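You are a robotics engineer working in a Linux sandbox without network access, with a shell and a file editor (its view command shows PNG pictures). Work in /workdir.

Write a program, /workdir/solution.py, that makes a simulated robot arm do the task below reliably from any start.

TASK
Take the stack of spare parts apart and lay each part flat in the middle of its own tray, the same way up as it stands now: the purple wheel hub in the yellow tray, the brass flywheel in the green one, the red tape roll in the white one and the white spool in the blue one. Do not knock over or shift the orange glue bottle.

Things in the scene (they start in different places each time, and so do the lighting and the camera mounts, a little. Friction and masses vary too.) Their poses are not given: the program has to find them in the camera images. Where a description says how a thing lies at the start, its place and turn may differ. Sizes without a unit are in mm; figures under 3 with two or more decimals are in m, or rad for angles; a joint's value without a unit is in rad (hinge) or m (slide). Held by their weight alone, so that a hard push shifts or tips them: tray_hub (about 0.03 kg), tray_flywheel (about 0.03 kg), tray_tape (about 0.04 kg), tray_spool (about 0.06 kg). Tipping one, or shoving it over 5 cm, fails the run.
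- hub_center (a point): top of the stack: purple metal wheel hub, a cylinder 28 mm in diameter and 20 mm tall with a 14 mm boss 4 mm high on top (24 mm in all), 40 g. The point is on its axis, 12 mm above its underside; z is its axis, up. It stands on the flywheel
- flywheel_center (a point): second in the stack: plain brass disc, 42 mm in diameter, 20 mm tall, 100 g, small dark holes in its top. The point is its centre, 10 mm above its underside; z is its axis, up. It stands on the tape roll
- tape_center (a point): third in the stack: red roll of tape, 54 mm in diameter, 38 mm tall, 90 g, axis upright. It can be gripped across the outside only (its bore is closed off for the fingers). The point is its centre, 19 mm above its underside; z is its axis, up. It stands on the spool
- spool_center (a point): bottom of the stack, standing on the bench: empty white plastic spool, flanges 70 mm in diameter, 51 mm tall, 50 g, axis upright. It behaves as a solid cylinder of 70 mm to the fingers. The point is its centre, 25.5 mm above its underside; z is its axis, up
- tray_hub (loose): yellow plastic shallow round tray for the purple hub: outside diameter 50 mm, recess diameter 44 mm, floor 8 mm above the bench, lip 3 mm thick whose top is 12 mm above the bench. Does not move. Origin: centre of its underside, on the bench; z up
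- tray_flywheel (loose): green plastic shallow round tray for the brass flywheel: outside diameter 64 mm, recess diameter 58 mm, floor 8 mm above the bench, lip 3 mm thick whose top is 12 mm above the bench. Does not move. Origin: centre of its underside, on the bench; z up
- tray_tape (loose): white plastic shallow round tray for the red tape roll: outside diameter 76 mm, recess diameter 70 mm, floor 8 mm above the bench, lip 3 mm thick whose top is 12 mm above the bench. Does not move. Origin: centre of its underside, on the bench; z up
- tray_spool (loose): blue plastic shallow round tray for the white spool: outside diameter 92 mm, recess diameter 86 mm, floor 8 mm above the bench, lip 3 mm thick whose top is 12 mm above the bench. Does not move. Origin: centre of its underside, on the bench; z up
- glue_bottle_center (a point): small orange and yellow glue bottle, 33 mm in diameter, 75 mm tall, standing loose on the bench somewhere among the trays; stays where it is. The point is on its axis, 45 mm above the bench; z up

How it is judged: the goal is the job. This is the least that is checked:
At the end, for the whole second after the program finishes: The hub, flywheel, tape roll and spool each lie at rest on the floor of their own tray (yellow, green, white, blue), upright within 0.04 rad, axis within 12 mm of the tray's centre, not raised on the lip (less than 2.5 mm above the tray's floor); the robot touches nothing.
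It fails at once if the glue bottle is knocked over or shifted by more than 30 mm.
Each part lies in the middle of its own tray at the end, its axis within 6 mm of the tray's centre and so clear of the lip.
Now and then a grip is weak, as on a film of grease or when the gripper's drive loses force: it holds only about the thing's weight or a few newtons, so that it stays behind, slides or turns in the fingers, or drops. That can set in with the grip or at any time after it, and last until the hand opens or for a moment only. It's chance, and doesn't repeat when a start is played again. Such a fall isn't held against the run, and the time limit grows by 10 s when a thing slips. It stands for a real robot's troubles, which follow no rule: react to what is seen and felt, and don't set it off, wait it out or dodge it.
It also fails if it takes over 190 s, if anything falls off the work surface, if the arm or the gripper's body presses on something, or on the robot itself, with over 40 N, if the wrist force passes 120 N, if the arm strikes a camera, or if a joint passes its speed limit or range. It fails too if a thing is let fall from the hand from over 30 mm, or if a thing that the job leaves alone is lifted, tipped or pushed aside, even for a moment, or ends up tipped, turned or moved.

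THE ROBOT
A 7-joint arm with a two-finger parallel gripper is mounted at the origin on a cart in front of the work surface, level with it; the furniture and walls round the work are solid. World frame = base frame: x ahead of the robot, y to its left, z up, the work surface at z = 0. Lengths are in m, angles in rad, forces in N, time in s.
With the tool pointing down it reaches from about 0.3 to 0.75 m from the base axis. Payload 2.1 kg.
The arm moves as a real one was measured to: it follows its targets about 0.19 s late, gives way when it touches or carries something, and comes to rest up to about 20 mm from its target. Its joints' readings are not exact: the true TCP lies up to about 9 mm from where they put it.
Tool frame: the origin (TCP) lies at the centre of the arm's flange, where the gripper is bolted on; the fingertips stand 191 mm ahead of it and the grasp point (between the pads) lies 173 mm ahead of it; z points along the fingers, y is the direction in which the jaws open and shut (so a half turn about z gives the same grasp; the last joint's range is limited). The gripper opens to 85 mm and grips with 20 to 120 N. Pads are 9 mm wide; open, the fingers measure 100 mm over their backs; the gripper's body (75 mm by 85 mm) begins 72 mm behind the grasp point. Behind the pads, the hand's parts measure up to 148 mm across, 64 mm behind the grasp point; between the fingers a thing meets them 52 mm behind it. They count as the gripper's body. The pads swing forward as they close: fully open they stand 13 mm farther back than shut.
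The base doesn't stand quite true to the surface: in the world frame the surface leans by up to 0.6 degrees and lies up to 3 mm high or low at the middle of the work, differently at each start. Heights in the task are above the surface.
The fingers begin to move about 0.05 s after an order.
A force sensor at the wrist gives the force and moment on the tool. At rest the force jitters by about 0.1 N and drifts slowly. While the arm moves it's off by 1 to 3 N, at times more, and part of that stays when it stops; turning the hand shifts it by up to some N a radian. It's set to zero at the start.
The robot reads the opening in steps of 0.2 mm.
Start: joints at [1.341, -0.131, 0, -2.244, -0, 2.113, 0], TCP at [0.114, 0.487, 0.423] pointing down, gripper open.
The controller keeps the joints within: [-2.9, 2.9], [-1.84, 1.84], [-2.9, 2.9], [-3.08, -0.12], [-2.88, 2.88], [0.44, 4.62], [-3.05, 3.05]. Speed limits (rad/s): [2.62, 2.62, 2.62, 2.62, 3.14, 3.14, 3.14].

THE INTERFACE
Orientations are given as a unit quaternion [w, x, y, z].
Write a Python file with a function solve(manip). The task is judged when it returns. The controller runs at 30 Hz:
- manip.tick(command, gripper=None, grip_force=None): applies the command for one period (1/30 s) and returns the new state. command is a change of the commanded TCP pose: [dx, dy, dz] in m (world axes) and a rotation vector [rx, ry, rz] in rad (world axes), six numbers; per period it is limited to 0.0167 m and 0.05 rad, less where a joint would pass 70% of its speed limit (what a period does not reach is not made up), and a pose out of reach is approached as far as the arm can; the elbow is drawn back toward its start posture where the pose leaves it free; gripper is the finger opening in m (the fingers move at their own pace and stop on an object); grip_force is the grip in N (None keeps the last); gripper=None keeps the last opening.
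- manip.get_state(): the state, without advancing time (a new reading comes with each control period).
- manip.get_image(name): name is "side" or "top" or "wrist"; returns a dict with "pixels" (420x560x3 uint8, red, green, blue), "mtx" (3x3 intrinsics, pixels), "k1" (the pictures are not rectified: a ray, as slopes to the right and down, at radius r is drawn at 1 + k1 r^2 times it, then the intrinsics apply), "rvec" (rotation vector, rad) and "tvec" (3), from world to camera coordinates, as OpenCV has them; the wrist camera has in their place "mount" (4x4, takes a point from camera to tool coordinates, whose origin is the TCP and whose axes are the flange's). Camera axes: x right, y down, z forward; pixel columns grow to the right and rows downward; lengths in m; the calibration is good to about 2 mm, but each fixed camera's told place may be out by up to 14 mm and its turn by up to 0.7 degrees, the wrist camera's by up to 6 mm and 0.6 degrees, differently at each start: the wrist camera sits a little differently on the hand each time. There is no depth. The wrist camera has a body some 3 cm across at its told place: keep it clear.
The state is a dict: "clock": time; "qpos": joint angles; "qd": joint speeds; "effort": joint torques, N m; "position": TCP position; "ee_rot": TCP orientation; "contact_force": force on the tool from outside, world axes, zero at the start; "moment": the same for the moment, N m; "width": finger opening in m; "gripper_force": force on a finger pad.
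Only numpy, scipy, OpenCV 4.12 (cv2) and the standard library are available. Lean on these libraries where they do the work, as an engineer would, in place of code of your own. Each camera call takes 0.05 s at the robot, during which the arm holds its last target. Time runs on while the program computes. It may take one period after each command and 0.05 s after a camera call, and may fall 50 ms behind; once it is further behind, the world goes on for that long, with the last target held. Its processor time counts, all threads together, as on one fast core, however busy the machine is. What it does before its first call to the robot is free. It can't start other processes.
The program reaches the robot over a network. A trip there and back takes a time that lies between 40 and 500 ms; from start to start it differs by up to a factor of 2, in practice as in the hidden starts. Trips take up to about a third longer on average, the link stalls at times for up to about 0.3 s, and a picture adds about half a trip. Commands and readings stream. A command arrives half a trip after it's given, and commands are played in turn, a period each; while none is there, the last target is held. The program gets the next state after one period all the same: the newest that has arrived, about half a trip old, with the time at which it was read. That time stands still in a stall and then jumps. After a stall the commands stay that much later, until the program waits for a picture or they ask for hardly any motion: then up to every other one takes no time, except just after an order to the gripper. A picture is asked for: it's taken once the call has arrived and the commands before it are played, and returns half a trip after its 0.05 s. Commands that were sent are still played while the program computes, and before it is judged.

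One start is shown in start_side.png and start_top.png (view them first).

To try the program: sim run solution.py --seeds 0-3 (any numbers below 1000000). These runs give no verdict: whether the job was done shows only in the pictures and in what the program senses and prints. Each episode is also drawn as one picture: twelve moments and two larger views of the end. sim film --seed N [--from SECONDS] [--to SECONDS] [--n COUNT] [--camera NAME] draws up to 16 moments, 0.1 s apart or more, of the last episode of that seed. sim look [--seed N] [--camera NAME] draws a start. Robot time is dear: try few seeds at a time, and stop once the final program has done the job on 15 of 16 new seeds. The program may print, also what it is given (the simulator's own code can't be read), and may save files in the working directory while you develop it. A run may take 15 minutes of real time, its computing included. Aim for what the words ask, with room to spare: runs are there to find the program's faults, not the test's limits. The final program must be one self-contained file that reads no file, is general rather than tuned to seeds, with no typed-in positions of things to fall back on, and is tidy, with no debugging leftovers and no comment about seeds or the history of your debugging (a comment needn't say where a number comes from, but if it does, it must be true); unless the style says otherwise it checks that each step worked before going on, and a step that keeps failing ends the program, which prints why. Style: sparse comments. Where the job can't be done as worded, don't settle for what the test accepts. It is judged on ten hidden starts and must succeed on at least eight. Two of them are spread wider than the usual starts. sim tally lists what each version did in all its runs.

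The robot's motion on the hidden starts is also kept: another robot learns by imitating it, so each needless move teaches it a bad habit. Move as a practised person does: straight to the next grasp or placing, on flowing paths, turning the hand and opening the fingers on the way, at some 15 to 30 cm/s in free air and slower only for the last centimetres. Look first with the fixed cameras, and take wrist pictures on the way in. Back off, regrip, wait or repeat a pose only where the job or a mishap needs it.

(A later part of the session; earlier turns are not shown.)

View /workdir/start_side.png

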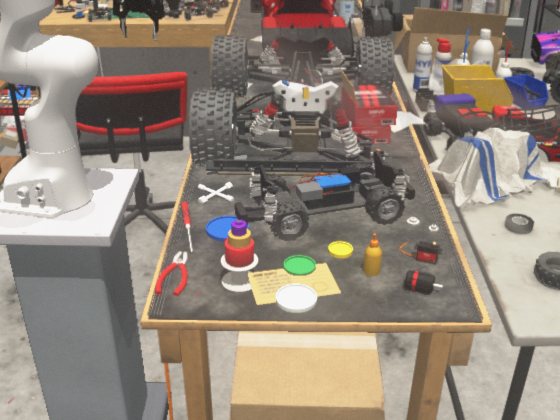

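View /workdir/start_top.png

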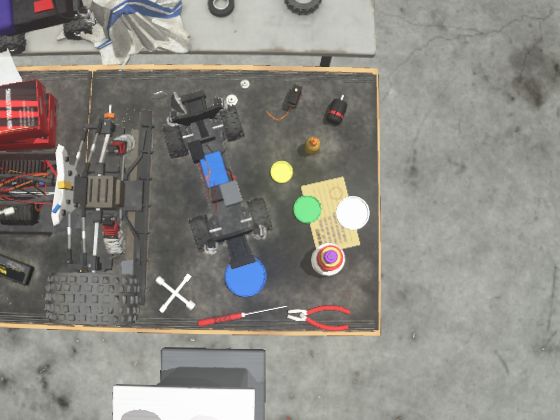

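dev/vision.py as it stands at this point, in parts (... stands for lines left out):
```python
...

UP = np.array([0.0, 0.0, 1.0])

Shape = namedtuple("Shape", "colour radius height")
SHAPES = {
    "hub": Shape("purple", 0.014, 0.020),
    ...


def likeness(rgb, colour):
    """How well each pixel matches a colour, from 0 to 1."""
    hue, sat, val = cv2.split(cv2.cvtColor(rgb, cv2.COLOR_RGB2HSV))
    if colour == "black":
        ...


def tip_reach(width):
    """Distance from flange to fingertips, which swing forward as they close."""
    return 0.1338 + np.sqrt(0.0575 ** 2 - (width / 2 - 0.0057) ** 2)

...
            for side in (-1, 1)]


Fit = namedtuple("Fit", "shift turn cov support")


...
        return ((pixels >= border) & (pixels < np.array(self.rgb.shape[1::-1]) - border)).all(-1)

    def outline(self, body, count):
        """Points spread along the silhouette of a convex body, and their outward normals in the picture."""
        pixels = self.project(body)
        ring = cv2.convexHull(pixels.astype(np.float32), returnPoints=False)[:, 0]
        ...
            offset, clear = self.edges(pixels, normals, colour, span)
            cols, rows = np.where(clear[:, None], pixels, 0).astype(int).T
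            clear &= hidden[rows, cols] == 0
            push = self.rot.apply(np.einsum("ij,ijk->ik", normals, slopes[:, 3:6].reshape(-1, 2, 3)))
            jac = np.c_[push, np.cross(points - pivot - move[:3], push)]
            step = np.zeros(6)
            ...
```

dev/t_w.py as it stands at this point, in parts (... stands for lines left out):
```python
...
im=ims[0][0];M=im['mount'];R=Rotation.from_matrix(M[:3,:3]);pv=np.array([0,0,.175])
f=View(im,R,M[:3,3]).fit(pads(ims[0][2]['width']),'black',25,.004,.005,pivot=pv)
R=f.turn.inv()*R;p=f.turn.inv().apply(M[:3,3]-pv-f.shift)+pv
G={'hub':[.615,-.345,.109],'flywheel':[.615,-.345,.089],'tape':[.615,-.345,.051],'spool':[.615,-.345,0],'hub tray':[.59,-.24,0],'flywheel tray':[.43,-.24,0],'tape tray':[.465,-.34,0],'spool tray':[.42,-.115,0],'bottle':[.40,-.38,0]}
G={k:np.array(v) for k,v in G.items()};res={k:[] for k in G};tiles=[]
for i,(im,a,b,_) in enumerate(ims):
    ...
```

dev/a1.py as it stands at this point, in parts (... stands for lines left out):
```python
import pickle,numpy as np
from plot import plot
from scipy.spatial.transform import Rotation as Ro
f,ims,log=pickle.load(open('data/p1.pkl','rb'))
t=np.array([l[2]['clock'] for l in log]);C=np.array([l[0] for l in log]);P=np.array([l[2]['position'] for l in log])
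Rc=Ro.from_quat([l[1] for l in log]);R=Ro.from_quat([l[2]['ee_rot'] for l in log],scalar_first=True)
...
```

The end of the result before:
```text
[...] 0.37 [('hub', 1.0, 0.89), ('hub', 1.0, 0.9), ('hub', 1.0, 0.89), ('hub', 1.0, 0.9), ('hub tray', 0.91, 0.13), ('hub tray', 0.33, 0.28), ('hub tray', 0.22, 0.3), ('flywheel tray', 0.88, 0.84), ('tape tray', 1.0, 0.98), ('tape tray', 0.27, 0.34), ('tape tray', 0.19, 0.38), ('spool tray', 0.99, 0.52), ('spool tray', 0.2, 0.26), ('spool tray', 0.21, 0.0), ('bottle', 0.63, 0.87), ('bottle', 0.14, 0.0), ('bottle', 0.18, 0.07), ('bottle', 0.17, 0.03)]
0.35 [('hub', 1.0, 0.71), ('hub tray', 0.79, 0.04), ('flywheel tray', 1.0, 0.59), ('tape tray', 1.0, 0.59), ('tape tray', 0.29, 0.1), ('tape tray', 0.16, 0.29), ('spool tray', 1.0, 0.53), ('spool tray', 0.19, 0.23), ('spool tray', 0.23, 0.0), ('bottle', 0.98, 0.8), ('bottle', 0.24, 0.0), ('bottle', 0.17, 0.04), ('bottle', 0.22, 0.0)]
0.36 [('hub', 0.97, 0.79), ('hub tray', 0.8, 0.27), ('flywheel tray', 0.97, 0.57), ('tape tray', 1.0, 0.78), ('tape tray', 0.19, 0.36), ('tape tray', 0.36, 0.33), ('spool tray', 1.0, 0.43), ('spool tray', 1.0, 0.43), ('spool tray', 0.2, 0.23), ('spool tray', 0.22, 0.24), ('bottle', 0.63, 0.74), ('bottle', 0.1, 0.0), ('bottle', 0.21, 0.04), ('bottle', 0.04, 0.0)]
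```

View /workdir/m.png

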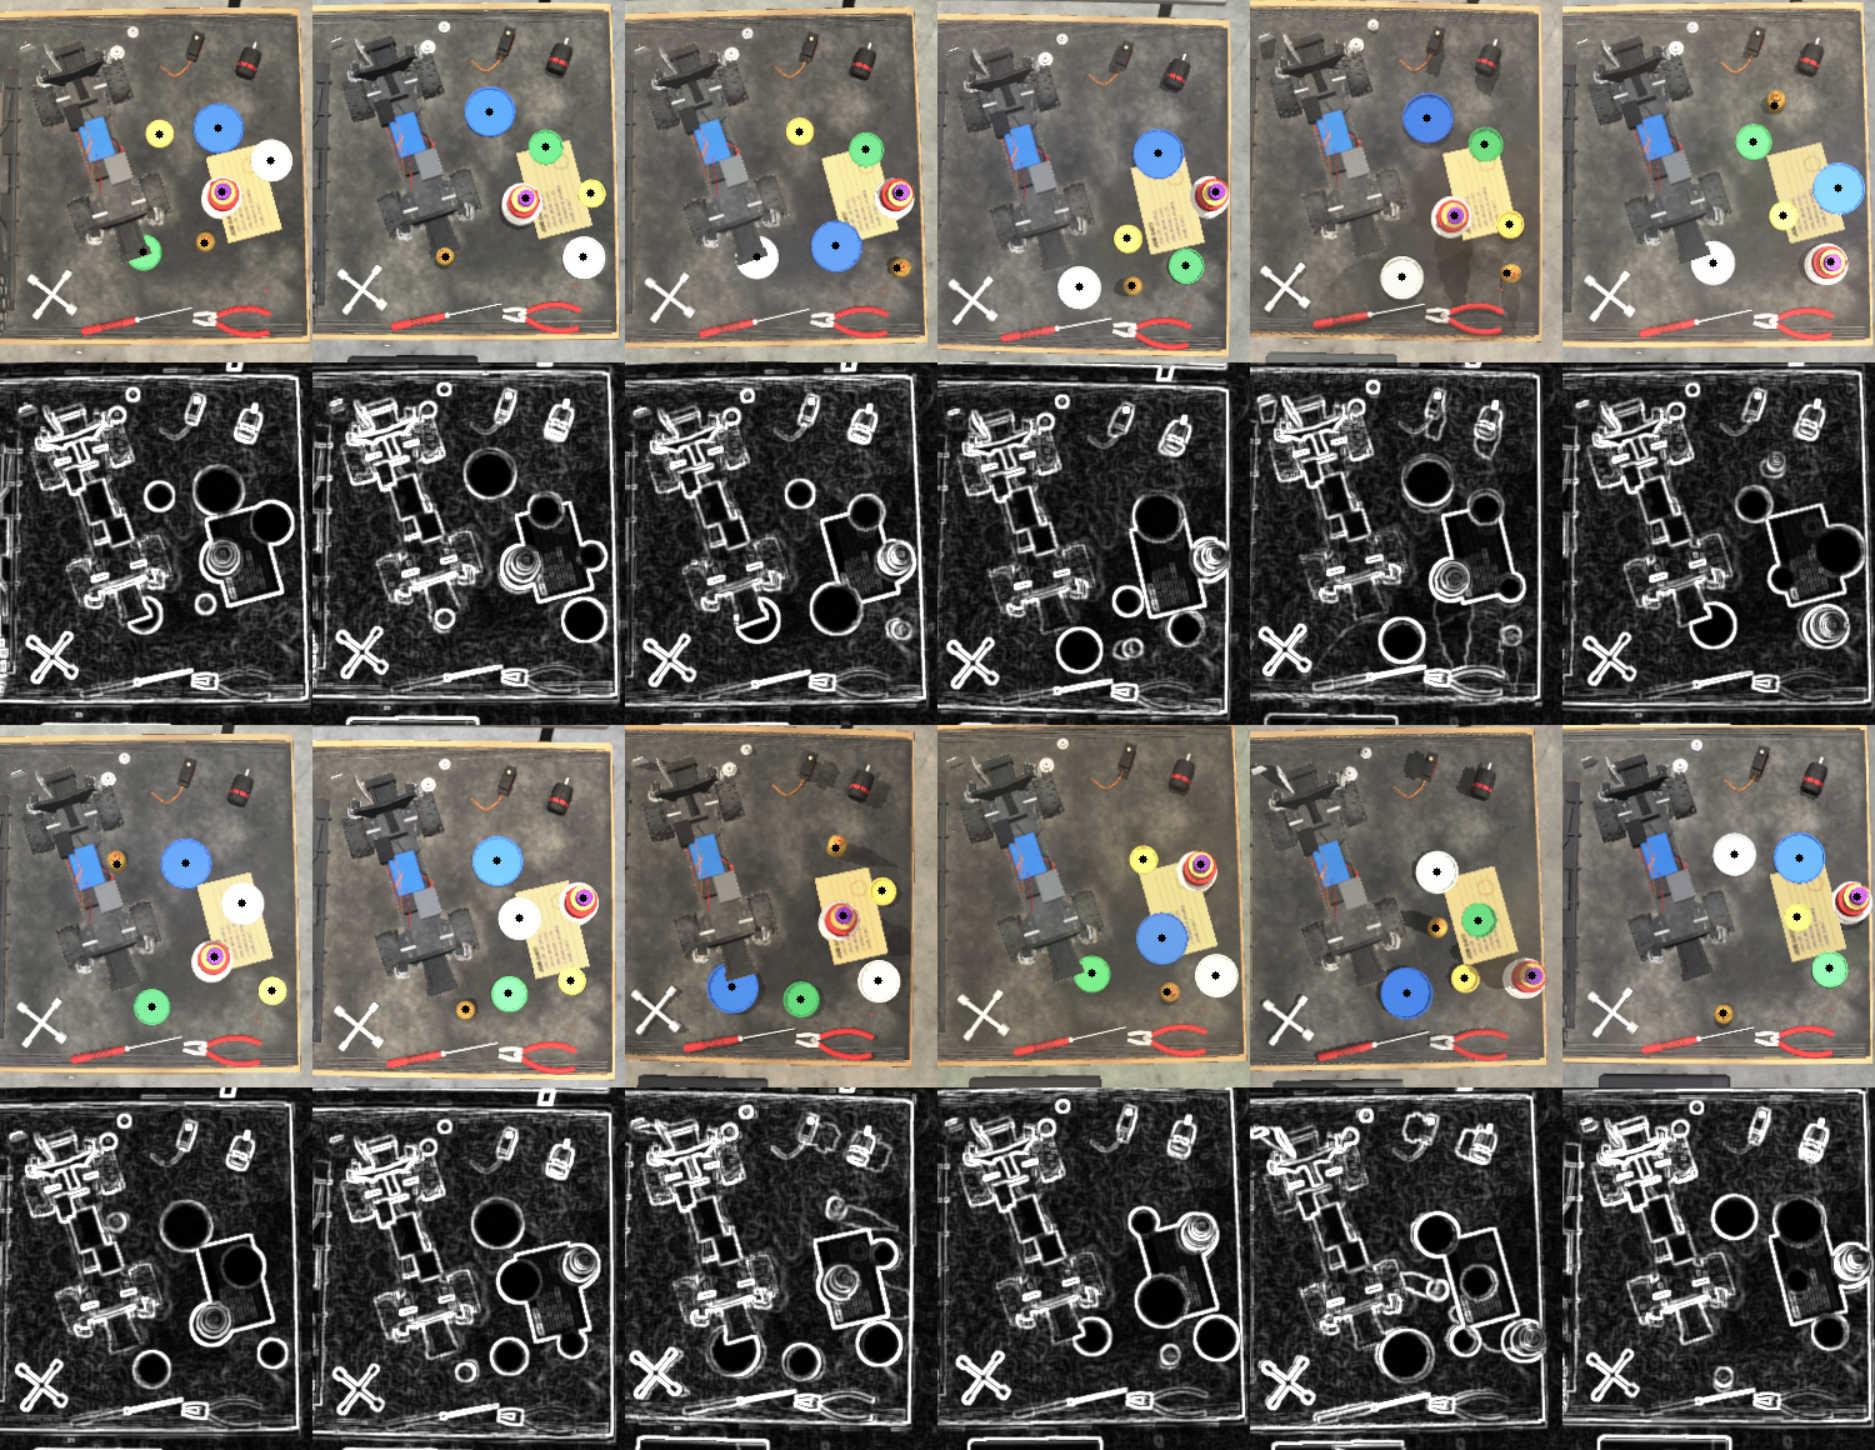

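```bash
cd /workdir; cat > solution.py <<'E'
"""Take a stack of four round parts apart and lay each in the middle of its own tray."""
from collections import deque, namedtuple

import cv2
import numpy as np
from scipy.interpolate import BPoly, CubicHermiteSpline
from scipy.linalg import block_diag
from scipy.spatial.transform import Rotation

cv2.setNumThreads(1)

Shape = namedtuple("Shape", "colour radius height")
SHAPES = {
    "hub": Shape("purple", 0.014, 0.020),
    "flywheel": Shape("brass", 0.021, 0.020),
    "tape": Shape("red", 0.027, 0.038),
    "spool": Shape("white", 0.035, 0.051),
    "hub tray": Shape("yellow", 0.025, 0.012),
    "flywheel tray": Shape("green", 0.032, 0.012),
    "tape tray": Shape("white", 0.038, 0.012),
    "spool tray": Shape("blue", 0.046, 0.012),
    "bottle": Shape("orange", 0.0165, 0.050),
}
NAMES = list(SHAPES)
PARTS, TRAYS = NAMES[:4], NAMES[4:8]
TOPS = {name: shape.height for name, shape in SHAPES.items()} | {"hub": 0.024, "bottle": 0.075}
TRAY_FLOOR = 0.008
CLUTTER_HEIGHT = 0.09

# Height of the fingertips above a part's underside when it is gripped.
GRIP_HEIGHT = {"hub": 0.008, "flywheel": 0.008, "tape": 0.014, "spool": 0.022}
GRIP_FORCE = 40.0
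FULL_OPENING = 0.085
POINT = np.array([0.0, 0.0, 0.191])

# Hue, its tolerance (degrees) and the least saturation.
HUES = {
    "purple": (282, 25, 0.30),
    "brass": (42, 11, 0.42),
    "red": (0, 14, 0.40),
    "yellow": (57, 8, 0.30),
    "green": (135, 30, 0.20),
    "blue": (213, 17, 0.33),
    "orange": (33, 12, 0.56),
    "paper": (47, 14, 0.26),
}

# Modified Denavit-Hartenberg rows: a, d, alpha.
LINKS = [(0, 0.333, 0), (0, 0, -np.pi / 2), (0, 0.316, np.pi / 2), (0.0825, 0, np.pi / 2),
         (-0.0825, 0.384, -np.pi / 2), (0, 0, np.pi / 2), (0.088, 0.107, np.pi / 2)]

UP = np.array([0.0, 0.0, 1.0])
DT = 1 / 30
CRUISE, PASSING, ACCELERATION, TURN_RATE = 0.28, 0.08, 0.7, 1.2
HOVER = 0.04
TRIES = 4


class Failure(Exception):
    """The job can't go on."""


class Mishap(Exception):
    """A step went wrong and is worth another try."""


def ramp(x, middle, width):
    return np.clip((x - middle) / width + 0.5, 0.0, 1.0)


def unit(v):
    return v / (np.linalg.norm(v, axis=-1, keepdims=True) + 1e-12)


def flat(v):
    return np.linalg.norm(v[..., :2], axis=-1)


def smoothstep(u):
    u = np.clip(u, 0.0, 1.0)
    return u * u * (3 - 2 * u)


def bezier(*controls):
    return BPoly(np.array(controls)[:, None], [0, 1])(np.linspace(0, 1, 60))


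def pointing_down(yaw):
    return Rotation.from_euler("xz", [np.pi, yaw])


def yaw_of(rot):
    x, y, _ = rot.apply([0, 1, 0])
    return np.arctan2(x, -y)


def swing(a, b):
    """The least rotation that takes direction a to direction b."""
    return Rotation.align_vectors([b], [a])[0]


# Shapes

def tip_reach(width):
    """Distance from flange to fingertips, which swing forward as they close."""
    return 0.1338 + np.sqrt(0.0575 ** 2 - (width / 2 - 0.0057) ** 2)


def pads(width):
    return [np.array([[x, side * (width / 2 + y), tip_reach(width) - z]
                      for x in (-0.0045, 0.0045) for y in (0, 0.0014) for z in (0, 0.045)])
            for side in (-1, 1)]


def bodies(name, base, axis=UP):
    """Convex pieces of a thing, as point sets."""
    _, radius, height = SHAPES[name]
    u = unit(np.cross(axis, np.eye(3)[np.argmin(np.abs(axis))]))
    angles = np.linspace(0, 2 * np.pi, 48, endpoint=False)[:, None]
    rim = base + radius * (np.cos(angles) * u + np.sin(angles) * np.cross(axis, u))
    spans = [(0, 0.003), (height - 0.003, height)] if name == "spool" else [(0, height)]
    return [np.vstack([rim + low * axis, rim + high * axis]) for low, high in spans]


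def stack_height(name):
    return sum(SHAPES[below].height for below in PARTS[PARTS.index(name) + 1:]) if name in PARTS else 0.0


def opening_for(part):
    return min(FULL_OPENING, 2 * SHAPES[part].radius + 0.022)


def grip_depth(part):
    """How far a gripped part's underside lies beyond the steered point."""
    return tip_reach(2 * SHAPES[part].radius) + GRIP_HEIGHT[part] - POINT[2]


def hand_pieces(width, part=None):
    """Upright cylinders round the hand: offset along the jaws, radius, underside above the steered point."""
    back = POINT[2] - tip_reach(width)
    finger = [(width / 2 + 0.004, 0.006, back), (width / 2 + 0.008, 0.010, back + 0.02),
              (width / 2 + 0.014, 0.017, back + 0.042), (width / 4 + 0.033, 0.021, 0.068)]
    pieces = [(side * y, r, z) for y, r, z in finger for side in (-1, 1)] + [(0, 0.052, 0.09)]
    if part:
        pieces.append((0, SHAPES[part].radius, -grip_depth(part)))
    return np.array(pieces).T


# Pictures

def likeness(rgb, colour):
    """How well each pixel matches a colour, from 0 to 1."""
    hue, sat, val = cv2.split(cv2.cvtColor(rgb, cv2.COLOR_RGB2HSV))
    if colour == "black":
        return 1 - ramp(val, 0.25, 0.36)
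    if colour == "white":
        return (1 - ramp(sat, 0.22, 0.12)) * ramp(val, 0.60, 0.45)
    middle, tolerance, least = HUES[colour]
    off = np.abs(hue - middle)
    off = np.minimum(off, 360 - off)
    return (1 - ramp(off, tolerance, 6)) * ramp(sat, least, 0.16) * ramp(val, 0.14, 0.08)


Fit = namedtuple("Fit", "shift turn cov support")


class View:
    """A picture and the pose of its camera."""

    def __init__(self, image, rot, pos):
        self.rot, self.pos = rot, pos
        self.rgb = image["pixels"].astype(np.float32) / 255
        self.size = np.array(self.rgb.shape[1::-1])
        self.rvec, self.tvec = rot.inv().as_rotvec(), -rot.inv().apply(pos)
        self.lens = image["mtx"], np.array([image["k1"], 0, 0, 0])

    @classmethod
    def fixed(cls, image):
        rot = Rotation.from_rotvec(image["rvec"]).inv()
        return cls(image, rot, -rot.apply(image["tvec"]))

    def project(self, points):
        return cv2.projectPoints(points, self.rvec, self.tvec, *self.lens)[0][:, 0]

    def onto_plane(self, pixels, z):
        slopes = cv2.undistortPoints(np.array(pixels, float).reshape(-1, 1, 2), *self.lens)[:, 0]
        rays = self.rot.apply(np.c_[slopes, np.ones(len(slopes))])
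        return self.pos + rays * (z - self.pos[2]) / rays[:, 2:]

    def pixel_size(self, point):
        return self.rot.inv().apply(point - self.pos)[2] / self.lens[0][0, 0]

    def shows(self, point):
        x, y, z = self.rot.inv().apply(point - self.pos)
        return bool(z > 0.05 and (np.abs([x, y]) / self.pixel_size(point) < self.size / 2).all())

    def outline(self, body, count=90):
        """Points spread along the silhouette of a convex body, and their outward normals in the picture."""
        pixels = self.project(body)
        ring = cv2.convexHull(pixels.astype(np.float32), returnPoints=False)[:, 0]
        ring = np.r_[ring, ring[0]]
        steps = np.diff(pixels[ring], axis=0)
        along = np.r_[0, np.cumsum(np.linalg.norm(steps, axis=1))]
        marks = (np.arange(count) + 0.5) / count * along[-1]
        points = np.stack([np.interp(marks, along, c) for c in body[ring].T], 1)
        return points, unit(steps[np.searchsorted(along, marks) - 1])[:, ::-1] * [1, -1]

    def mask(self, pieces):
        mask = np.zeros(self.rgb.shape[:2], np.uint8)
        for body in pieces:
            hull = cv2.convexHull(np.rint(self.project(body) * 8).clip(-4e4, 4e4).astype(np.int32))
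            cv2.fillConvexPoly(mask, hull, 1, shift=3)
        return mask

    def match(self, pieces, colour, reach):
        """Score of a silhouette at each shift of up to reach pixels."""
        mask = self.mask(pieces)
        x, y, w, h = cv2.boundingRect(mask)
        if w * h == 0:
            return np.zeros((2 * reach + 1,) * 2, np.float32)

        def crop(picture, border):
            shift = np.float32([[1, 0, border - x], [0, 1, border - y]])
            return cv2.warpAffine(picture, shift, (w + 2 * border, h + 2 * border), flags=cv2.INTER_NEAREST)

        mask = crop(mask, 5)
        disc = cv2.getStructuringElement(cv2.MORPH_ELLIPSE, (9, 9))
        inner, outer = mask - cv2.erode(mask, disc), cv2.dilate(mask, disc) - mask
        template = (inner / inner.sum() - outer / outer.sum()).astype(np.float32)
        return cv2.matchTemplate(likeness(crop(self.rgb, 5 + reach), colour), template, cv2.TM_CCORR)

    def edges(self, pixels, normals, colour, span):
        """Distance along each normal to where the colour ends, and whether that edge is clear."""
        steps = np.arange(-span - 2, span + 2.1, 0.5)
        where = (pixels[:, None] + normals[:, None] * steps[:, None]).astype(np.float32)
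        rgb = cv2.remap(self.rgb, where, None, cv2.INTER_LINEAR)
        like = likeness(rgb, colour)
        contrast = np.linalg.norm(rgb[:, 3:-5] - rgb[:, 5:-3], axis=2)
        drop = np.maximum(like[:, :-8], like[:, 1:-7]) - np.maximum(like[:, 7:-1], like[:, 8:])
        score = np.minimum(drop, 0.5) * np.sqrt(contrast) * (1 - 0.3 * (steps[4:-4] / span) ** 2)
        best, rows = score.argmax(1), np.arange(len(pixels))
        profile = rgb[rows[:, None], best[:, None] + np.arange(1, 8)]
        profile -= profile[:, -1:]
        share = (profile * profile[:, :1]).sum(2) / ((profile[:, :1] ** 2).sum(2) + 1e-6)
        offset = steps[best + 1] + np.trapezoid(share.clip(0, 1), dx=0.5)
        inside = ((pixels > span + 2) & (pixels < self.size - span - 3)).all(1)
        return offset, (score[rows, best] > 0.04) & inside

    def fit(self, pieces, colour, reach=0, sigma=0.01, sigma_turn=1e-5, sigma_edge=0.4, occluders=(), pivot=None):
        """Rigid move about the pivot that lays the silhouettes of the pieces on the edges of a colour."""
        pivot = np.vstack(pieces).mean(0) if pivot is None else pivot
        hidden = cv2.dilate(self.mask(occluders), np.ones((5, 5), np.uint8))
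        prior = np.diag(np.r_[np.broadcast_to(sigma, 3), np.broadcast_to(sigma_turn, 3), sigma_edge] ** -2.0)
        move = np.zeros(7)  # shift, turn, and an outward bias of all edges
        if reach:
            _, peak, _, found = cv2.minMaxLoc(self.match(pieces, colour, reach))
            if peak > 0.05:
                move[:3] = self.rot.apply(np.r_[np.array(found) - reach, 0]) * self.pixel_size(pivot)
        for span, scale in ((5, 2.5), (3, 1.5), (2, 1.0)):
            turn = Rotation.from_rotvec(move[3:6])
            outlines = [self.outline(turn.apply(body - pivot) + pivot + move[:3]) for body in pieces]
            points, normals = map(np.vstack, zip(*outlines))
            pixels, slopes = cv2.projectPoints(points, self.rvec, self.tvec, *self.lens)
            pixels = pixels[:, 0] + normals * move[6]
            offset, clear = self.edges(pixels, normals, colour, span)
            cols, rows = np.where(clear[:, None], pixels, 0).astype(int).T
            clear &= hidden[rows, cols] == 0
            push = self.rot.apply(np.einsum("ij,ijk->ik", normals, slopes[:, 3:6].reshape(-1, 2, 3)))
            jac = np.c_[push, np.cross(points - pivot - move[:3], push), np.ones(len(push))]
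            step = np.zeros(7)
            for _ in range(6):
                weight = 0.5 * clear / (1 + ((offset - jac @ step) / scale) ** 2) ** 2
                info = jac.T @ (jac * weight[:, None]) + prior
                step = np.linalg.solve(info, jac.T @ (weight * offset) - prior @ move)
            move += step
        good = clear & (np.abs(offset - jac @ step) < 0.9)
        return Fit(move[:3], Rotation.from_rotvec(move[3:6]), np.linalg.inv(info)[:3, :3], good.mean())

    def candidates(self, name, z, axis=UP, count=4):
        """The likeliest places in front of the arm for the middle of a thing, given its height z."""
        centre, reach = self.size / 2, int(self.size.max() / 2)
        base = self.onto_plane(centre, z)[0] - axis * SHAPES[name].height / 2
        score = self.match(bodies(name, base, axis), SHAPES[name].colour, reach)
        rows, cols = np.nonzero((score > 0.12) & (score == cv2.dilate(score, np.ones((15, 15), np.uint8))))
        if not len(rows):
            return []
        places = self.onto_plane(np.c_[cols, rows][np.argsort(-score[rows, cols])] - reach + centre, z)
        return places[(places[:, 0] > 0.3) & (flat(places) < 0.88)][:count]


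def search(top, side, name, taken):
    """Underside centre of a thing as it stands at the start."""
    colour, _, height = SHAPES[name]
    best, best_score = None, 0.5
    for middle in top.candidates(name, stack_height(name) + height / 2):
        place = middle - UP * height / 2
        if any(flat(place - other) < 0.045 for other in taken):
            continue
        above = top.fit(bodies(name, place), colour, 2, [0.005, 0.005, 0.001])
        beside = side.fit(bodies(name, place + above.shift), colour, 18, [0.02, 0.02, 0.001])
        score = above.support + 0.4 * beside.support
        if score > best_score:
            best, best_score = place + above.shift, score
        if score > 1.0:
            break
    if best is None:
        raise Failure(f"the {name} is not to be seen")
    return best


def find_clutter(top, places):
    """Points on large, busy patches of the top view that are neither the job's things nor paper."""
    def grow(mask, size, how=cv2.MORPH_DILATE):
        return cv2.morphologyEx(mask, how, cv2.getStructuringElement(cv2.MORPH_ELLIPSE, (size, size)))

    grey = cv2.GaussianBlur(top.rgb.mean(2), (0, 0), 0.7)
    busy = (grow(grey, 3, cv2.MORPH_GRADIENT) > 0.17 * cv2.blur(grey, (5, 5))).astype(np.uint8)
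    known = top.mask([body for name, place in places.items() for body in bodies(name, place)])
    known |= grow((likeness(top.rgb, "paper") * ramp(grey, 0.55, 0.1) > 0.5).astype(np.uint8), 5, cv2.MORPH_OPEN)
    busy[grow(known, 11) > 0] = 0
    busy = grow(grow(busy, 9, cv2.MORPH_CLOSE), 9, cv2.MORPH_OPEN)
    _, labels, stats, _ = cv2.connectedComponentsWithStats(busy)
    busy &= stats[labels, cv2.CC_STAT_AREA] > 900
    points = top.onto_plane(np.argwhere(busy[::4, ::4])[:, ::-1] * 4, CLUTTER_HEIGHT / 2)
    return points[np.min([flat(points - place) for place in places.values()], axis=0) < 0.16]


class Scene:
    """Kalman filter over the underside centres of all things, in the frame of the arm's readings."""

    def __init__(self, top, side):
        places = {}
        for name in ["hub", *TRAYS, "bottle"]:
            places[name] = search(top, side, name, list(places.values()))
        for part in PARTS:
            places[part] = np.r_[places["hub"][:2], stack_height(part)]
        self.mean = np.array([places[name] for name in NAMES])
        self.first_mean = self.mean.copy()
        self.clutter = find_clutter(top, places)
        self.axes = {name: UP for name in NAMES}
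        spread = self.mean[:, :2] - self.mean[:, :2].mean(0)
        stacked = np.isin(NAMES, PARTS)
        own = np.eye(len(NAMES))
        across = 0.014 ** 2 + 0.004 ** 2 * (np.outer(stacked, stacked) + own)
        height = 0.005 ** 2 + 0.008 ** 2 * spread @ spread.T + 0.0005 ** 2 * own
        self.cov = np.kron(across, np.diag([1, 1, 0])) + np.kron(height, np.diag([0, 0, 1]))

    def __getitem__(self, name):
        return self.mean[NAMES.index(name)].copy()

    @staticmethod
    def rows(*names):
        return np.array([3 * NAMES.index(name) + k for name in names for k in range(3)])

    def sigma(self, name):
        return np.sqrt(self.cov.diagonal()[self.rows(name)])

    def bench(self):
        return np.mean([self[tray][2] for tray in TRAYS])

    def loosen(self, name, sigma):
        rows = self.rows(name)
        self.cov[rows, rows] += np.square(sigma)

    def put(self, name, place, sigma, axis=UP):
        rows = self.rows(name)
        self.mean[NAMES.index(name)], self.axes[name] = place, axis
        self.cov[rows], self.cov[:, rows] = 0, 0
        self.loosen(name, sigma)

    def update(self, rows, innovation, noise):
        gain = np.linalg.solve(self.cov[np.ix_(rows, rows)] + noise, self.cov[rows]).T
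        self.mean += (gain @ innovation).reshape(-1, 3)
        self.cov -= gain @ self.cov[rows]

    def observe(self, shot, names, held=()):
        """Refine the named things from a wrist picture; returns the fits of those seen."""
        self.cov += np.kron(0.001 ** 2 + 0.0005 ** 2 * np.eye(len(NAMES)), np.diag([1, 1, 0.2]))
        view, fits = shot.view, {}
        pieces = {name: bodies(name, self[name], self.axes[name]) for name in names if view.shows(self[name])}
        for name in list(pieces):
            top = self[name][2] + SHAPES[name].height
            higher = [body for other in fits if self[other][2] + SHAPES[other].height > top + 0.005
                      for body in pieces[other]]
            reach = int(min(45, 4 + 2.5 * self.sigma(name)[:2].max() / view.pixel_size(self[name])))
            fit = view.fit(pieces[name], SHAPES[name].colour, reach, 0.012, occluders=[*held, *higher])
            if fit.support > 0.28:
                fits[name] = fit
                pieces[name] = [body + fit.shift for body in pieces[name]]
        if fits:
            levers = np.vstack([np.cross(np.eye(3), self[name] - shot.point) for name in fits])
            shared = 0.0007 ** 2 * np.eye(3) + np.outer(shot.blur, shot.blur)
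            noise = (block_diag(*[fit.cov + 0.0004 ** 2 * np.eye(3) for fit in fits.values()])
                     + np.kron(np.ones((len(fits),) * 2), shared) + 0.008 ** 2 * levers @ levers.T)
            self.update(self.rows(*fits), np.concatenate([fit.shift for fit in fits.values()]), noise)
        return fits

    def obstacles(self, skip=None):
        """Upright cylinders to keep clear of: x, y, top, radius, weight."""
        things = [[*self[name][:2], self[name][2] + TOPS[name], SHAPES[name].radius, 3 if name == "bottle" else 2]
                  for name in NAMES if name != skip]
        clutter = self.clutter + np.median((self.mean - self.first_mean)[4:], axis=0)
        return np.vstack([things, np.c_[clutter[:, :2], np.tile([CLUTTER_HEIGHT, 0.004, 1], (len(clutter), 1))]])


# Planning

def gaps(points, yaws, pieces, obstacles):
    """Level gaps between hand pieces and obstacles, indexed by pose, piece and obstacle."""
    jaws = np.c_[np.sin(yaws), -np.cos(yaws)]
    centres = points[:, None, :2] + jaws[:, None] * pieces[0][:, None]
    apart = np.hypot(centres[..., :1] - obstacles[:, 0], centres[..., 1:] - obstacles[:, 1])
    return apart - pieces[1][:, None] - obstacles[:, 3]


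def choose_yaw(point, yaw_now, pieces, obstacles):
    """The turn of the hand that leaves room round the fingers with the least wrist motion."""
    twist = np.linspace(-1.9, 1.9, 39)
    yaws = np.arctan2(point[1], point[0]) + twist
    obstacles = obstacles[(obstacles[:, 2] > point[2] + 0.01) & (flat(obstacles[:, :2] - point[:2]) < 0.16)]
    level = gaps(np.tile(point, (len(yaws), 1)), yaws, pieces[:, :8], obstacles)
    room = np.maximum(level, point[2] + pieces[2][:8, None] - obstacles[:, 2]).min(1)
    squeeze = np.clip(1 - room / 0.025, 0, 1.6) ** 2
    cost = sum(weight ** 2 * squeeze[:, obstacles[:, 4] == weight].max(1, initial=0) for weight in (1, 2, 3))
    return yaws[np.argmin(cost + 0.14 * np.abs(yaws - yaw_now) + 0.06 * np.abs(twist))]


def plan_arch(start, goal, yaws, pieces, obstacles):
    """The lowest arch, upright at both ends, that clears the obstacles; and the share of the turn along it."""
    share = bezier(0, 0, 0, 1, 1, 1)
    path = start + share[:, None] * (goal - start)
    level = gaps(path, yaws[0] + share * (yaws[1] - yaws[0]), pieces, obstacles)
    at_ends = np.minimum(level[0], level[-1])
    margin = np.where(at_ends < 0, -np.inf, np.minimum(0.025, at_ends - 0.003))
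    margin[:, obstacles[:, 4] == 3] = np.minimum(0.035, at_ends - 0.003)[:, obstacles[:, 4] == 3]
    needed = np.where(level < margin, obstacles[:, 2] - pieces[2][:, None] + 0.02, 0).max((1, 2))
    rises = np.arange(0.015, 0.22, 0.01)
    first, last = (h.ravel() for h in np.meshgrid(start[2] + rises, goal[2] + rises))
    heights = bezier(np.full_like(first, start[2]), first, first, last, last, np.full_like(last, goal[2]))
    lengths = np.hypot(np.diff(heights, axis=0), (np.diff(share) * flat(goal - start))[:, None]).sum(0)
    path[:, 2] = heights[:, np.argmin(lengths + 20 * (needed[:, None] - heights).clip(0).max(0))]
    return path, share


# The arm

def flange_pose(q):
    pose = np.eye(4)
    for angle, (a, d, alpha) in zip(q, LINKS):
        c, s, ca, sa = np.cos(angle), np.sin(angle), np.cos(alpha), np.sin(alpha)
        pose = pose @ [[c, -s, 0, a], [s * ca, c * ca, -sa, -d * sa], [s * sa, c * sa, ca, d * ca], [0, 0, 0, 1]]
    return Rotation.from_matrix(pose[:3, :3]), pose[:3, 3]


Shot = namedtuple("Shot", "view rot point blur")


class Arm:
    """Steers the point between the shut fingertips, and trims out the arm's sag and friction."""

    def __init__(self, manip):
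        self.manip = manip
        self.state = manip.get_state()
        self.rot, self.goal = self.pose()
        self.sent = self.state["position"].copy()
        self.trim = np.zeros(3)
        self.goals = deque([self.goal] * 30, 30)
        self.forces = deque([self.state["contact_force"]] * 12, 12)
        self.speed = 0.0
        self.waits = []
        self.opening = FULL_OPENING
        self.held = None
        self.mount = None

    def pose(self):
        rot = Rotation.from_quat(self.state["ee_rot"], scalar_first=True)
        return rot, self.state["position"] + rot.apply(POINT)

    def trip(self):
        """Round trip of the link, from how long the pictures took."""
        return max(0.04, (np.median(self.waits) - 0.05) / 1.5)

    def step(self, goal, rot, trimming=(1, 1, 1)):
        flange = goal + self.trim - rot.apply(POINT)
        move, turn = flange - self.sent, (rot * self.rot.inv()).as_rotvec()
        move *= min(1, 0.016 / (np.linalg.norm(move) + 1e-12))
        turn *= min(1, 0.049 / (np.linalg.norm(turn) + 1e-12))
        clock = self.state["clock"]
        self.state = self.manip.tick(np.r_[move, turn], gripper=self.opening, grip_force=GRIP_FORCE)
        self.sent, self.rot, self.goal = self.sent + move, Rotation.from_rotvec(turn) * self.rot, goal
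        self.goals.append(goal)
        self.forces.append(self.state["contact_force"])
        if self.state["clock"] > clock:
            delay = 0.21 + self.trip()
            back = min(28, round(delay / DT))
            error = self.goals[-1 - back] - self.pose()[1]
            velocity = (self.goals[-back] - self.goals[-2 - back]) / (2 * DT)
            error -= velocity * (error @ velocity) / (velocity @ velocity + 0.04 ** 2)
            error /= 1 + (flat(velocity) / 0.1) ** 2
            self.trim = np.clip(self.trim + 0.7 / delay * DT * error.clip(-0.008, 0.008) * trimming, -0.025, 0.025)

    def hold(self, ticks, trimming=(0, 0, 0)):
        self.speed = 0.0
        for _ in range(ticks):
            self.step(self.goal, self.rot, trimming)

    def push(self):
        """Upward force on the tool beyond what it felt a moment ago."""
        forces = np.array(self.forces)[:, 2]
        return forces[-2:].mean() - np.median(forces[:8])

    def lost_grip(self):
        return self.held and self.state["width"] < 2 * SHAPES[self.held].radius - 0.004

    def follow(self, path, rot, share, end_speed=0.0, limit=CRUISE, opening=None, stop=None, trimming=(1, 1, 1)):
        """Run along a path while turning to rot; returns True if stop() ended it early."""
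        keep = np.r_[True, np.linalg.norm(np.diff(path, axis=0), axis=1) > 1e-7]
        limit, path, share = np.broadcast_to(limit, len(path))[keep], path[keep], share[keep]
        if len(path) < 3:
            return False
        first, turn = self.rot, (rot * self.rot.inv()).as_rotvec()
        lengths = np.linalg.norm(np.diff(path, axis=0), axis=1)
        along = np.r_[0, np.cumsum(lengths)]
        bend = np.linalg.norm(np.gradient(np.gradient(path, along, axis=0), along, axis=0), axis=1)
        spin = np.abs(np.gradient(share, along)) * np.linalg.norm(turn)
        speed = np.minimum.reduce([limit, np.sqrt(1.2 / (bend + 1e-9)).clip(0.06), TURN_RATE / (spin + 1e-9)])
        speed[0], speed[-1] = min(speed[0], self.speed), min(speed[-1], end_speed)
        speed = np.sqrt(speed ** 2 + 2 * ACCELERATION * np.abs(along[:, None] - along)).min(1)
        times = np.r_[0, np.cumsum(2 * lengths / (speed[1:] + speed[:-1]))]
        ticks = np.linspace(0, times[-1], int(np.ceil(times[-1] / DT)) + 1)[1:]
        poses = np.c_[path, share]
        for s in CubicHermiteSpline(times, along, speed)(ticks):
            pose = np.array([np.interp(s, along, column) for column in poses.T])
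            if opening is not None and pose[3] > 0.3:
                self.opening = opening
            self.speed = np.interp(s, along, speed)
            self.step(pose[:3], Rotation.from_rotvec(turn * pose[3]) * first, trimming)
            if self.lost_grip():
                self.brake()
                raise Mishap(f"the {self.held} slipped out of the fingers")
            if stop and stop():
                return True
        return False

    def brake(self):
        move = self.goals[-1] - self.goals[-2]
        for share in np.linspace(1, 0, 7)[1:]:
            self.step(self.goal + share * move, self.rot)
        self.speed = 0.0

    def picture(self, camera):
        before = self.state
        image = self.manip.get_image(camera)
        self.state = self.manip.get_state()
        self.waits.append(self.state["clock"] - before["clock"])
        self.goals.extend([self.goal] * round(self.waits[-1] / DT))
        return image

    def calibrate(self):
        """Correct the wrist camera's told mount by where it shows the finger pads."""
        image, pivot = self.picture("wrist"), np.array([0, 0, 0.175])
        rot, pos = Rotation.from_matrix(image["mount"][:3, :3]), image["mount"][:3, 3]
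        fit = View(image, rot, pos).fit(pads(self.state["width"]), "black", 25, 0.004, 0.005, 0.1, pivot=pivot)
        if fit.support < 0.4:
            raise Failure("the wrist camera does not show the finger pads")
        self.mount = fit.turn.inv() * rot, fit.turn.inv().apply(pos - pivot - fit.shift) + pivot

    def shoot(self):
        """A wrist picture, with the hand's pose at the moment it was taken."""
        a = self.state
        image = self.picture("wrist")
        b = self.state
        end = max(b["clock"], a["clock"] + DT)
        joints = CubicHermiteSpline([a["clock"], end], [a["qpos"], b["qpos"]], [a["qd"], b["qd"]])
        when = max(a["clock"], end - self.trip() / 2 - 0.025)
        doubt = 0.015 + 0.5 * abs(self.waits[-1] - np.median(self.waits))
        (rot, pos), (_, earlier) = flange_pose(joints(when)), flange_pose(joints(max(a["clock"], when - doubt)))
        view = View(image, rot * self.mount[0], pos + rot.apply(self.mount[1]))
        return Shot(view, rot, pos + rot.apply(POINT), pos - earlier)


# The job

class Job:
    def __init__(self, manip):
        self.arm = Arm(manip)
        self.arm.calibrate()
        self.scene = Scene(View.fixed(self.arm.picture("top")), View.fixed(self.arm.picture("side")))
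        self.grip = None

    def look(self, shot, *wanted, held=()):
        """Update the scene from a picture: the wanted things, and those still poorly known."""
        names = [name for name in NAMES if name != self.arm.held
                 and (name in wanted or (name not in PARTS and self.scene.sigma(name).max() > 0.003))]
        return self.scene.observe(shot, names, held)

    def grasp_point(self, part):
        return self.scene[part] + self.scene.axes[part] * grip_depth(part)

    def above(self, part):
        return self.scene[part] + UP * (TOPS[part] + HOVER)

    def facing(self, point, part):
        pieces = hand_pieces(opening_for(part))
        return pointing_down(choose_yaw(point, yaw_of(self.arm.rot), pieces, self.scene.obstacles(part)))

    def come_in(self, part):
        """Swing over the bench at the start's height, survey it in passing and curve down to the stack."""
        arm = self.arm
        start, rot = arm.goal, self.facing(self.grasp_point(part), part)
        over = np.r_[self.scene[part][:2], start[2] + 0.02]
        bend = (start + over) / 2 + UP * 0.03
        bend[:2] *= max(1, 0.45 / flat(bend))
        survey = over - 0.06 * unit(over - bend)
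        arm.follow(bezier(start, bend, survey), rot, bezier(0, 0, 1, 1), PASSING, opening=opening_for(part))
        self.look(arm.shoot(), *PARTS[:3])
        hover = self.above(part)
        corner = np.r_[hover[:2], arm.goal[2] - 0.01]
        arm.follow(bezier(arm.goal, corner, (corner + hover) / 2, hover), rot, bezier(0, 1), PASSING)

    def travel(self, hover, rot, rise, opening=None):
        """Lift straight by rise, then arch over to hover."""
        arm = self.arm
        start = arm.goal + UP * rise
        pieces = hand_pieces(opening or 2 * SHAPES[arm.held].radius, arm.held)
        yaw = yaw_of(arm.rot)
        yaws = yaw, yaw + (rot * arm.rot.inv()).as_rotvec()[2]
        path, share = plan_arch(start, hover, yaws, pieces, self.scene.obstacles(arm.held))
        lift = np.linspace(arm.goal, start, 8, endpoint=False)
        arm.follow(np.vstack([lift, path]), rot, np.r_[np.zeros(8), share], PASSING, opening=opening)

    def descend(self, goal, rot, end_speed, stop):
        """Line up early on the way down, and slow for the last centimetres."""
        start, u = self.arm.goal, np.linspace(0, 1, 40)
        share = smoothstep(u / 0.6)
        path = start + np.c_[share, share, u] * (goal - start)
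        limit = np.interp(path[:, 2] - goal[2], [0.004, 0.03], [0.03, 0.12])
        return self.arm.follow(path, rot, share, end_speed, limit, stop=stop)

    def pick(self, part):
        arm, scene = self.arm, self.scene
        below = PARTS[PARTS.index(part) + 1:3]
        if part not in self.look(arm.shoot(), part, *below):
            raise Mishap(f"the {part} is not where it was")
        goal = self.grasp_point(part)
        if self.descend(goal, arm.rot, 0.0, lambda: arm.push() > 8):
            raise Mishap(f"the fingers met something on the way to the {part}")
        for _ in range(45):
            error = arm.rot.inv().apply(arm.pose()[1] - goal)
            if (np.abs(error) < [0.002, 0.004, 0.004]).all():
                break
            arm.hold(1, trimming=(1, 1, 1))
        arm.opening, widths = 0.0, []
        for _ in range(60):
            arm.hold(1)
            widths.append(arm.state["width"])
            if len(widths) > 3 and widths[-1] < opening_for(part) - 0.005 and widths[-3] - widths[-1] < 0.0003 \
                    and arm.state["gripper_force"] > 0.3 * GRIP_FORCE:
                break
        if abs(widths[-1] - 2 * SHAPES[part].radius) > 0.004:
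            raise Mishap(f"the fingers closed to {widths[-1] * 1000:.0f} mm on the {part}")
        arm.held = part
        rot, point = arm.pose()
        self.grip = rot.inv().apply(scene[part] - point), rot.inv().apply(scene.axes[part])
        for other in PARTS[PARTS.index(part) + 1:]:
            scene.loosen(other, [0.002, 0.002, 0])

    def see_held(self, shot, part):
        """Measure how the part sits in the fingers; returns its pieces."""
        base, axis = shot.point + shot.rot.apply(self.grip[0]), shot.rot.apply(self.grip[1])
        pieces = bodies(part, base, axis)
        fit = shot.view.fit(pieces, SHAPES[part].colour, 6, 0.002, sigma_edge=0.3)
        if fit.support < 0.3:
            raise Mishap(f"the {part} has moved in the fingers")
        self.grip = self.grip[0] + shot.rot.inv().apply(fit.shift), self.grip[1]
        return [body + fit.shift for body in pieces]

    def place(self, part, tray):
        arm, scene = self.arm, self.scene
        seat = scene[tray] + UP * (TRAY_FLOOR + grip_depth(part))
        self.travel(seat + UP * (HOVER + 0.01), self.facing(seat, part), 0.012)
        shot = arm.shoot()
        self.look(shot, tray, held=self.see_held(shot, part))
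        goal = scene[tray] + UP * TRAY_FLOOR - shot.rot.apply(self.grip[0])
        rest = np.median(np.array(arm.forces)[:, 2])

        def touched():
            return arm.pose()[1][2] < goal[2] + 0.008 and min(f[2] for f in list(arm.forces)[-2:]) > rest + 2.5

        if not self.descend(goal, arm.rot, 0.02, touched):
            creep = np.linspace(arm.goal, arm.goal - UP * 0.016, 10)
            arm.follow(creep, arm.rot, np.zeros(10), limit=0.015, stop=touched, trimming=(1, 1, 0))
        point = arm.pose()[1]
        arm.opening, arm.held = opening_for(part), None
        arm.goal = np.r_[arm.goal[:2], point[2]]
        arm.hold(4)
        shot = arm.shoot()
        scene.put(part, point + shot.rot.apply(self.grip[0]), 0.003)
        fits = self.look(shot, part, tray)
        print(part, "offset", ((scene[part] - scene[tray]) * 1e3).round(1), "aim", ((point - goal) * 1e3).round(1),
              {k: round(f.support, 2) for k, f in fits.items()})

    def run(self):
        arm = self.arm
        self.come_in(PARTS[0])
        for part, tray in zip(PARTS, TRAYS):
            if part != PARTS[0]:
                last = PARTS[PARTS.index(part) - 1]
                self.travel(self.above(part), self.facing(self.grasp_point(part), part),
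                            TOPS[last] - GRIP_HEIGHT[last], opening_for(part))
            self.pick(part)
            self.place(part, tray)
        arm.follow(np.linspace(arm.goal, arm.goal + UP * 0.07, 20), arm.rot, np.zeros(20))
        arm.hold(8)


def solve(manip):
    try:
        Job(manip).run()
    except (Failure, Mishap) as reason:
        print(f"Stopped: {reason}.")
E
cat > dev/rec.py <<'E'

# ---- recorder
import pickle as _pk, time as _tm
_solve = solve
_LOG = dict(ticks=[], pics=[], fits=[], obs=[])
_of = View.fit
def _fit(self, pieces, colour, *a, **k):
    f = _of(self, pieces, colour, *a, **k)
    _LOG['fits'].append((len(_LOG['pics'])-1, self.rvec, self.tvec, pieces, colour, a, k, tuple(f)))
    return f
View.fit = _fit
_oo = Scene.observe
def _obs(self, shot, names, *a, **k):
    before = self.mean.copy(); r = _oo(self, shot, names, *a, **k)
    _LOG['obs'].append((len(_LOG['pics'])-1, before, self.mean.copy(), {n: tuple(f) for n, f in r.items()}, shot.point, shot.blur)); _LOG['clutter']=self.clutter
    return r
Scene.observe = _obs
_os = Arm.step
def _step(self, goal, rot, *a, **k):
    _os(self, goal, rot, *a, **k)
    _LOG['ticks'].append((goal.copy(), self.trim.copy(), self.rot.as_quat(), self.sent.copy(), self.opening, self.state))
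Arm.step = _step
class _M:
    def __init__(s, m): s.m = m
    def tick(s, *a, **k): return s.m.tick(*a, **k)
    def get_state(s): return s.m.get_state()
    def get_image(s, n):
        a = s.m.get_state(); im = s.m.get_image(n)
        _LOG['pics'].append((n, im, a, s.m.get_state(), len(_LOG['ticks']))); return im
def solve(manip):
    try: _solve(_M(manip))
    finally:
        k = int(_LOG['pics'][1][1]['pixels'][::7,::7].sum()); print('log', k)
        _pk.dump(_LOG, open(f'/workdir/data/r_{k}.pkl', 'wb'))
E
cat > dev/go.sh <<'E'
cd /workdir; cat solution.py dev/rec.py $2 > dev/run.py; sim run dev/run.py --seeds $1 | grep -v 'printed:'
E
python3 - <<'E'
import pickle,glob,numpy as np,time,cv2
from solution import *
f,ims,log=pickle.load(open('data/p1.pkl','rb'))
for l in log[::200]:
    s=l[2];r,p=flange_pose(s['qpos']);print(p-s['position'],(r*Rotation.from_quat(s['ee_rot'],scalar_first=True).inv()).as_rotvec(),yaw_of(r))
tiles=[]
for fn in sorted(glob.glob('data/s_*')):
    s=pickle.load(open(fn,'rb'));t=time.time();top=View.fixed(s['top']);sc=Scene(top,View.fixed(s['side']));print(time.time()-t,len(sc.clutter))
    I=s['top']['pixels'][...,::-1].copy()
    for p in top.project(sc.clutter): cv2.circle(I,tuple(p.astype(int)),1,(0,0,255),-1)
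    for n in ['spool']+TRAYS:
        part=n.split()[0];pt=sc[n]+UP*(grip_depth(part)+.008*(n in TRAYS));y=choose_yaw(pt,-.4,hand_pieces(opening_for(part)),sc.obstacles(part));d=np.array([np.sin(y),-np.cos(y),0])*(opening_for(part)/2+.03)
        a,b=top.project(np.array([pt+d,pt-d])).astype(int);cv2.line(I,tuple(a),tuple(b),(255,0,255),1)
    tiles.append(I[60:350,150:400])
cv2.imwrite('m.png',cv2.resize(np.vstack([np.hstack(tiles[i:i+4]) for i in (0,4,8)]),None,fx=1.6,fy=1.6))
E
```

View /workdir/m.png

```text
[2.17954158e-08 9.61555748e-08 2.59998131e-05] [-5.00901404e-16 -1.70848578e-15  3.36907355e-18] 1.3410570563017958
[ 9.99761365e-08 -2.26030180e-07  2.59988253e-05] [-1.54506263e-15  7.02901821e-16  5.54213657e-16] -0.013581030263659645
[-3.71485228e-07 -2.49044273e-07  2.59961531e-05] [-1.63118217e-15  5.30066442e-16  5.56453213e-16] 0.012663276183015626
[ 1.61552437e-07 -3.50883078e-07  2.59971303e-05] [-1.70330872e-15  4.97431957e-16  1.57846284e-16] 0.014578185096645446
[-5.40450226e-07 -1.52634061e-07  2.59939342e-05] [-1.70626317e-15  4.47612867e-16 -3.02966745e-17] 0.016343653570328954
0.32923126220703125 174
0.2547566890716553 189
0.2325761318206787 61
0.23234772682189941 126
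0.21332812309265137 155
0.20123720169067383 10
0.19784116744995117 296
0.19920897483825684 172
0.26637768745422363 292
0.2571737766265869 23
0.226837158203125 86
0.23705840110778809 360
```

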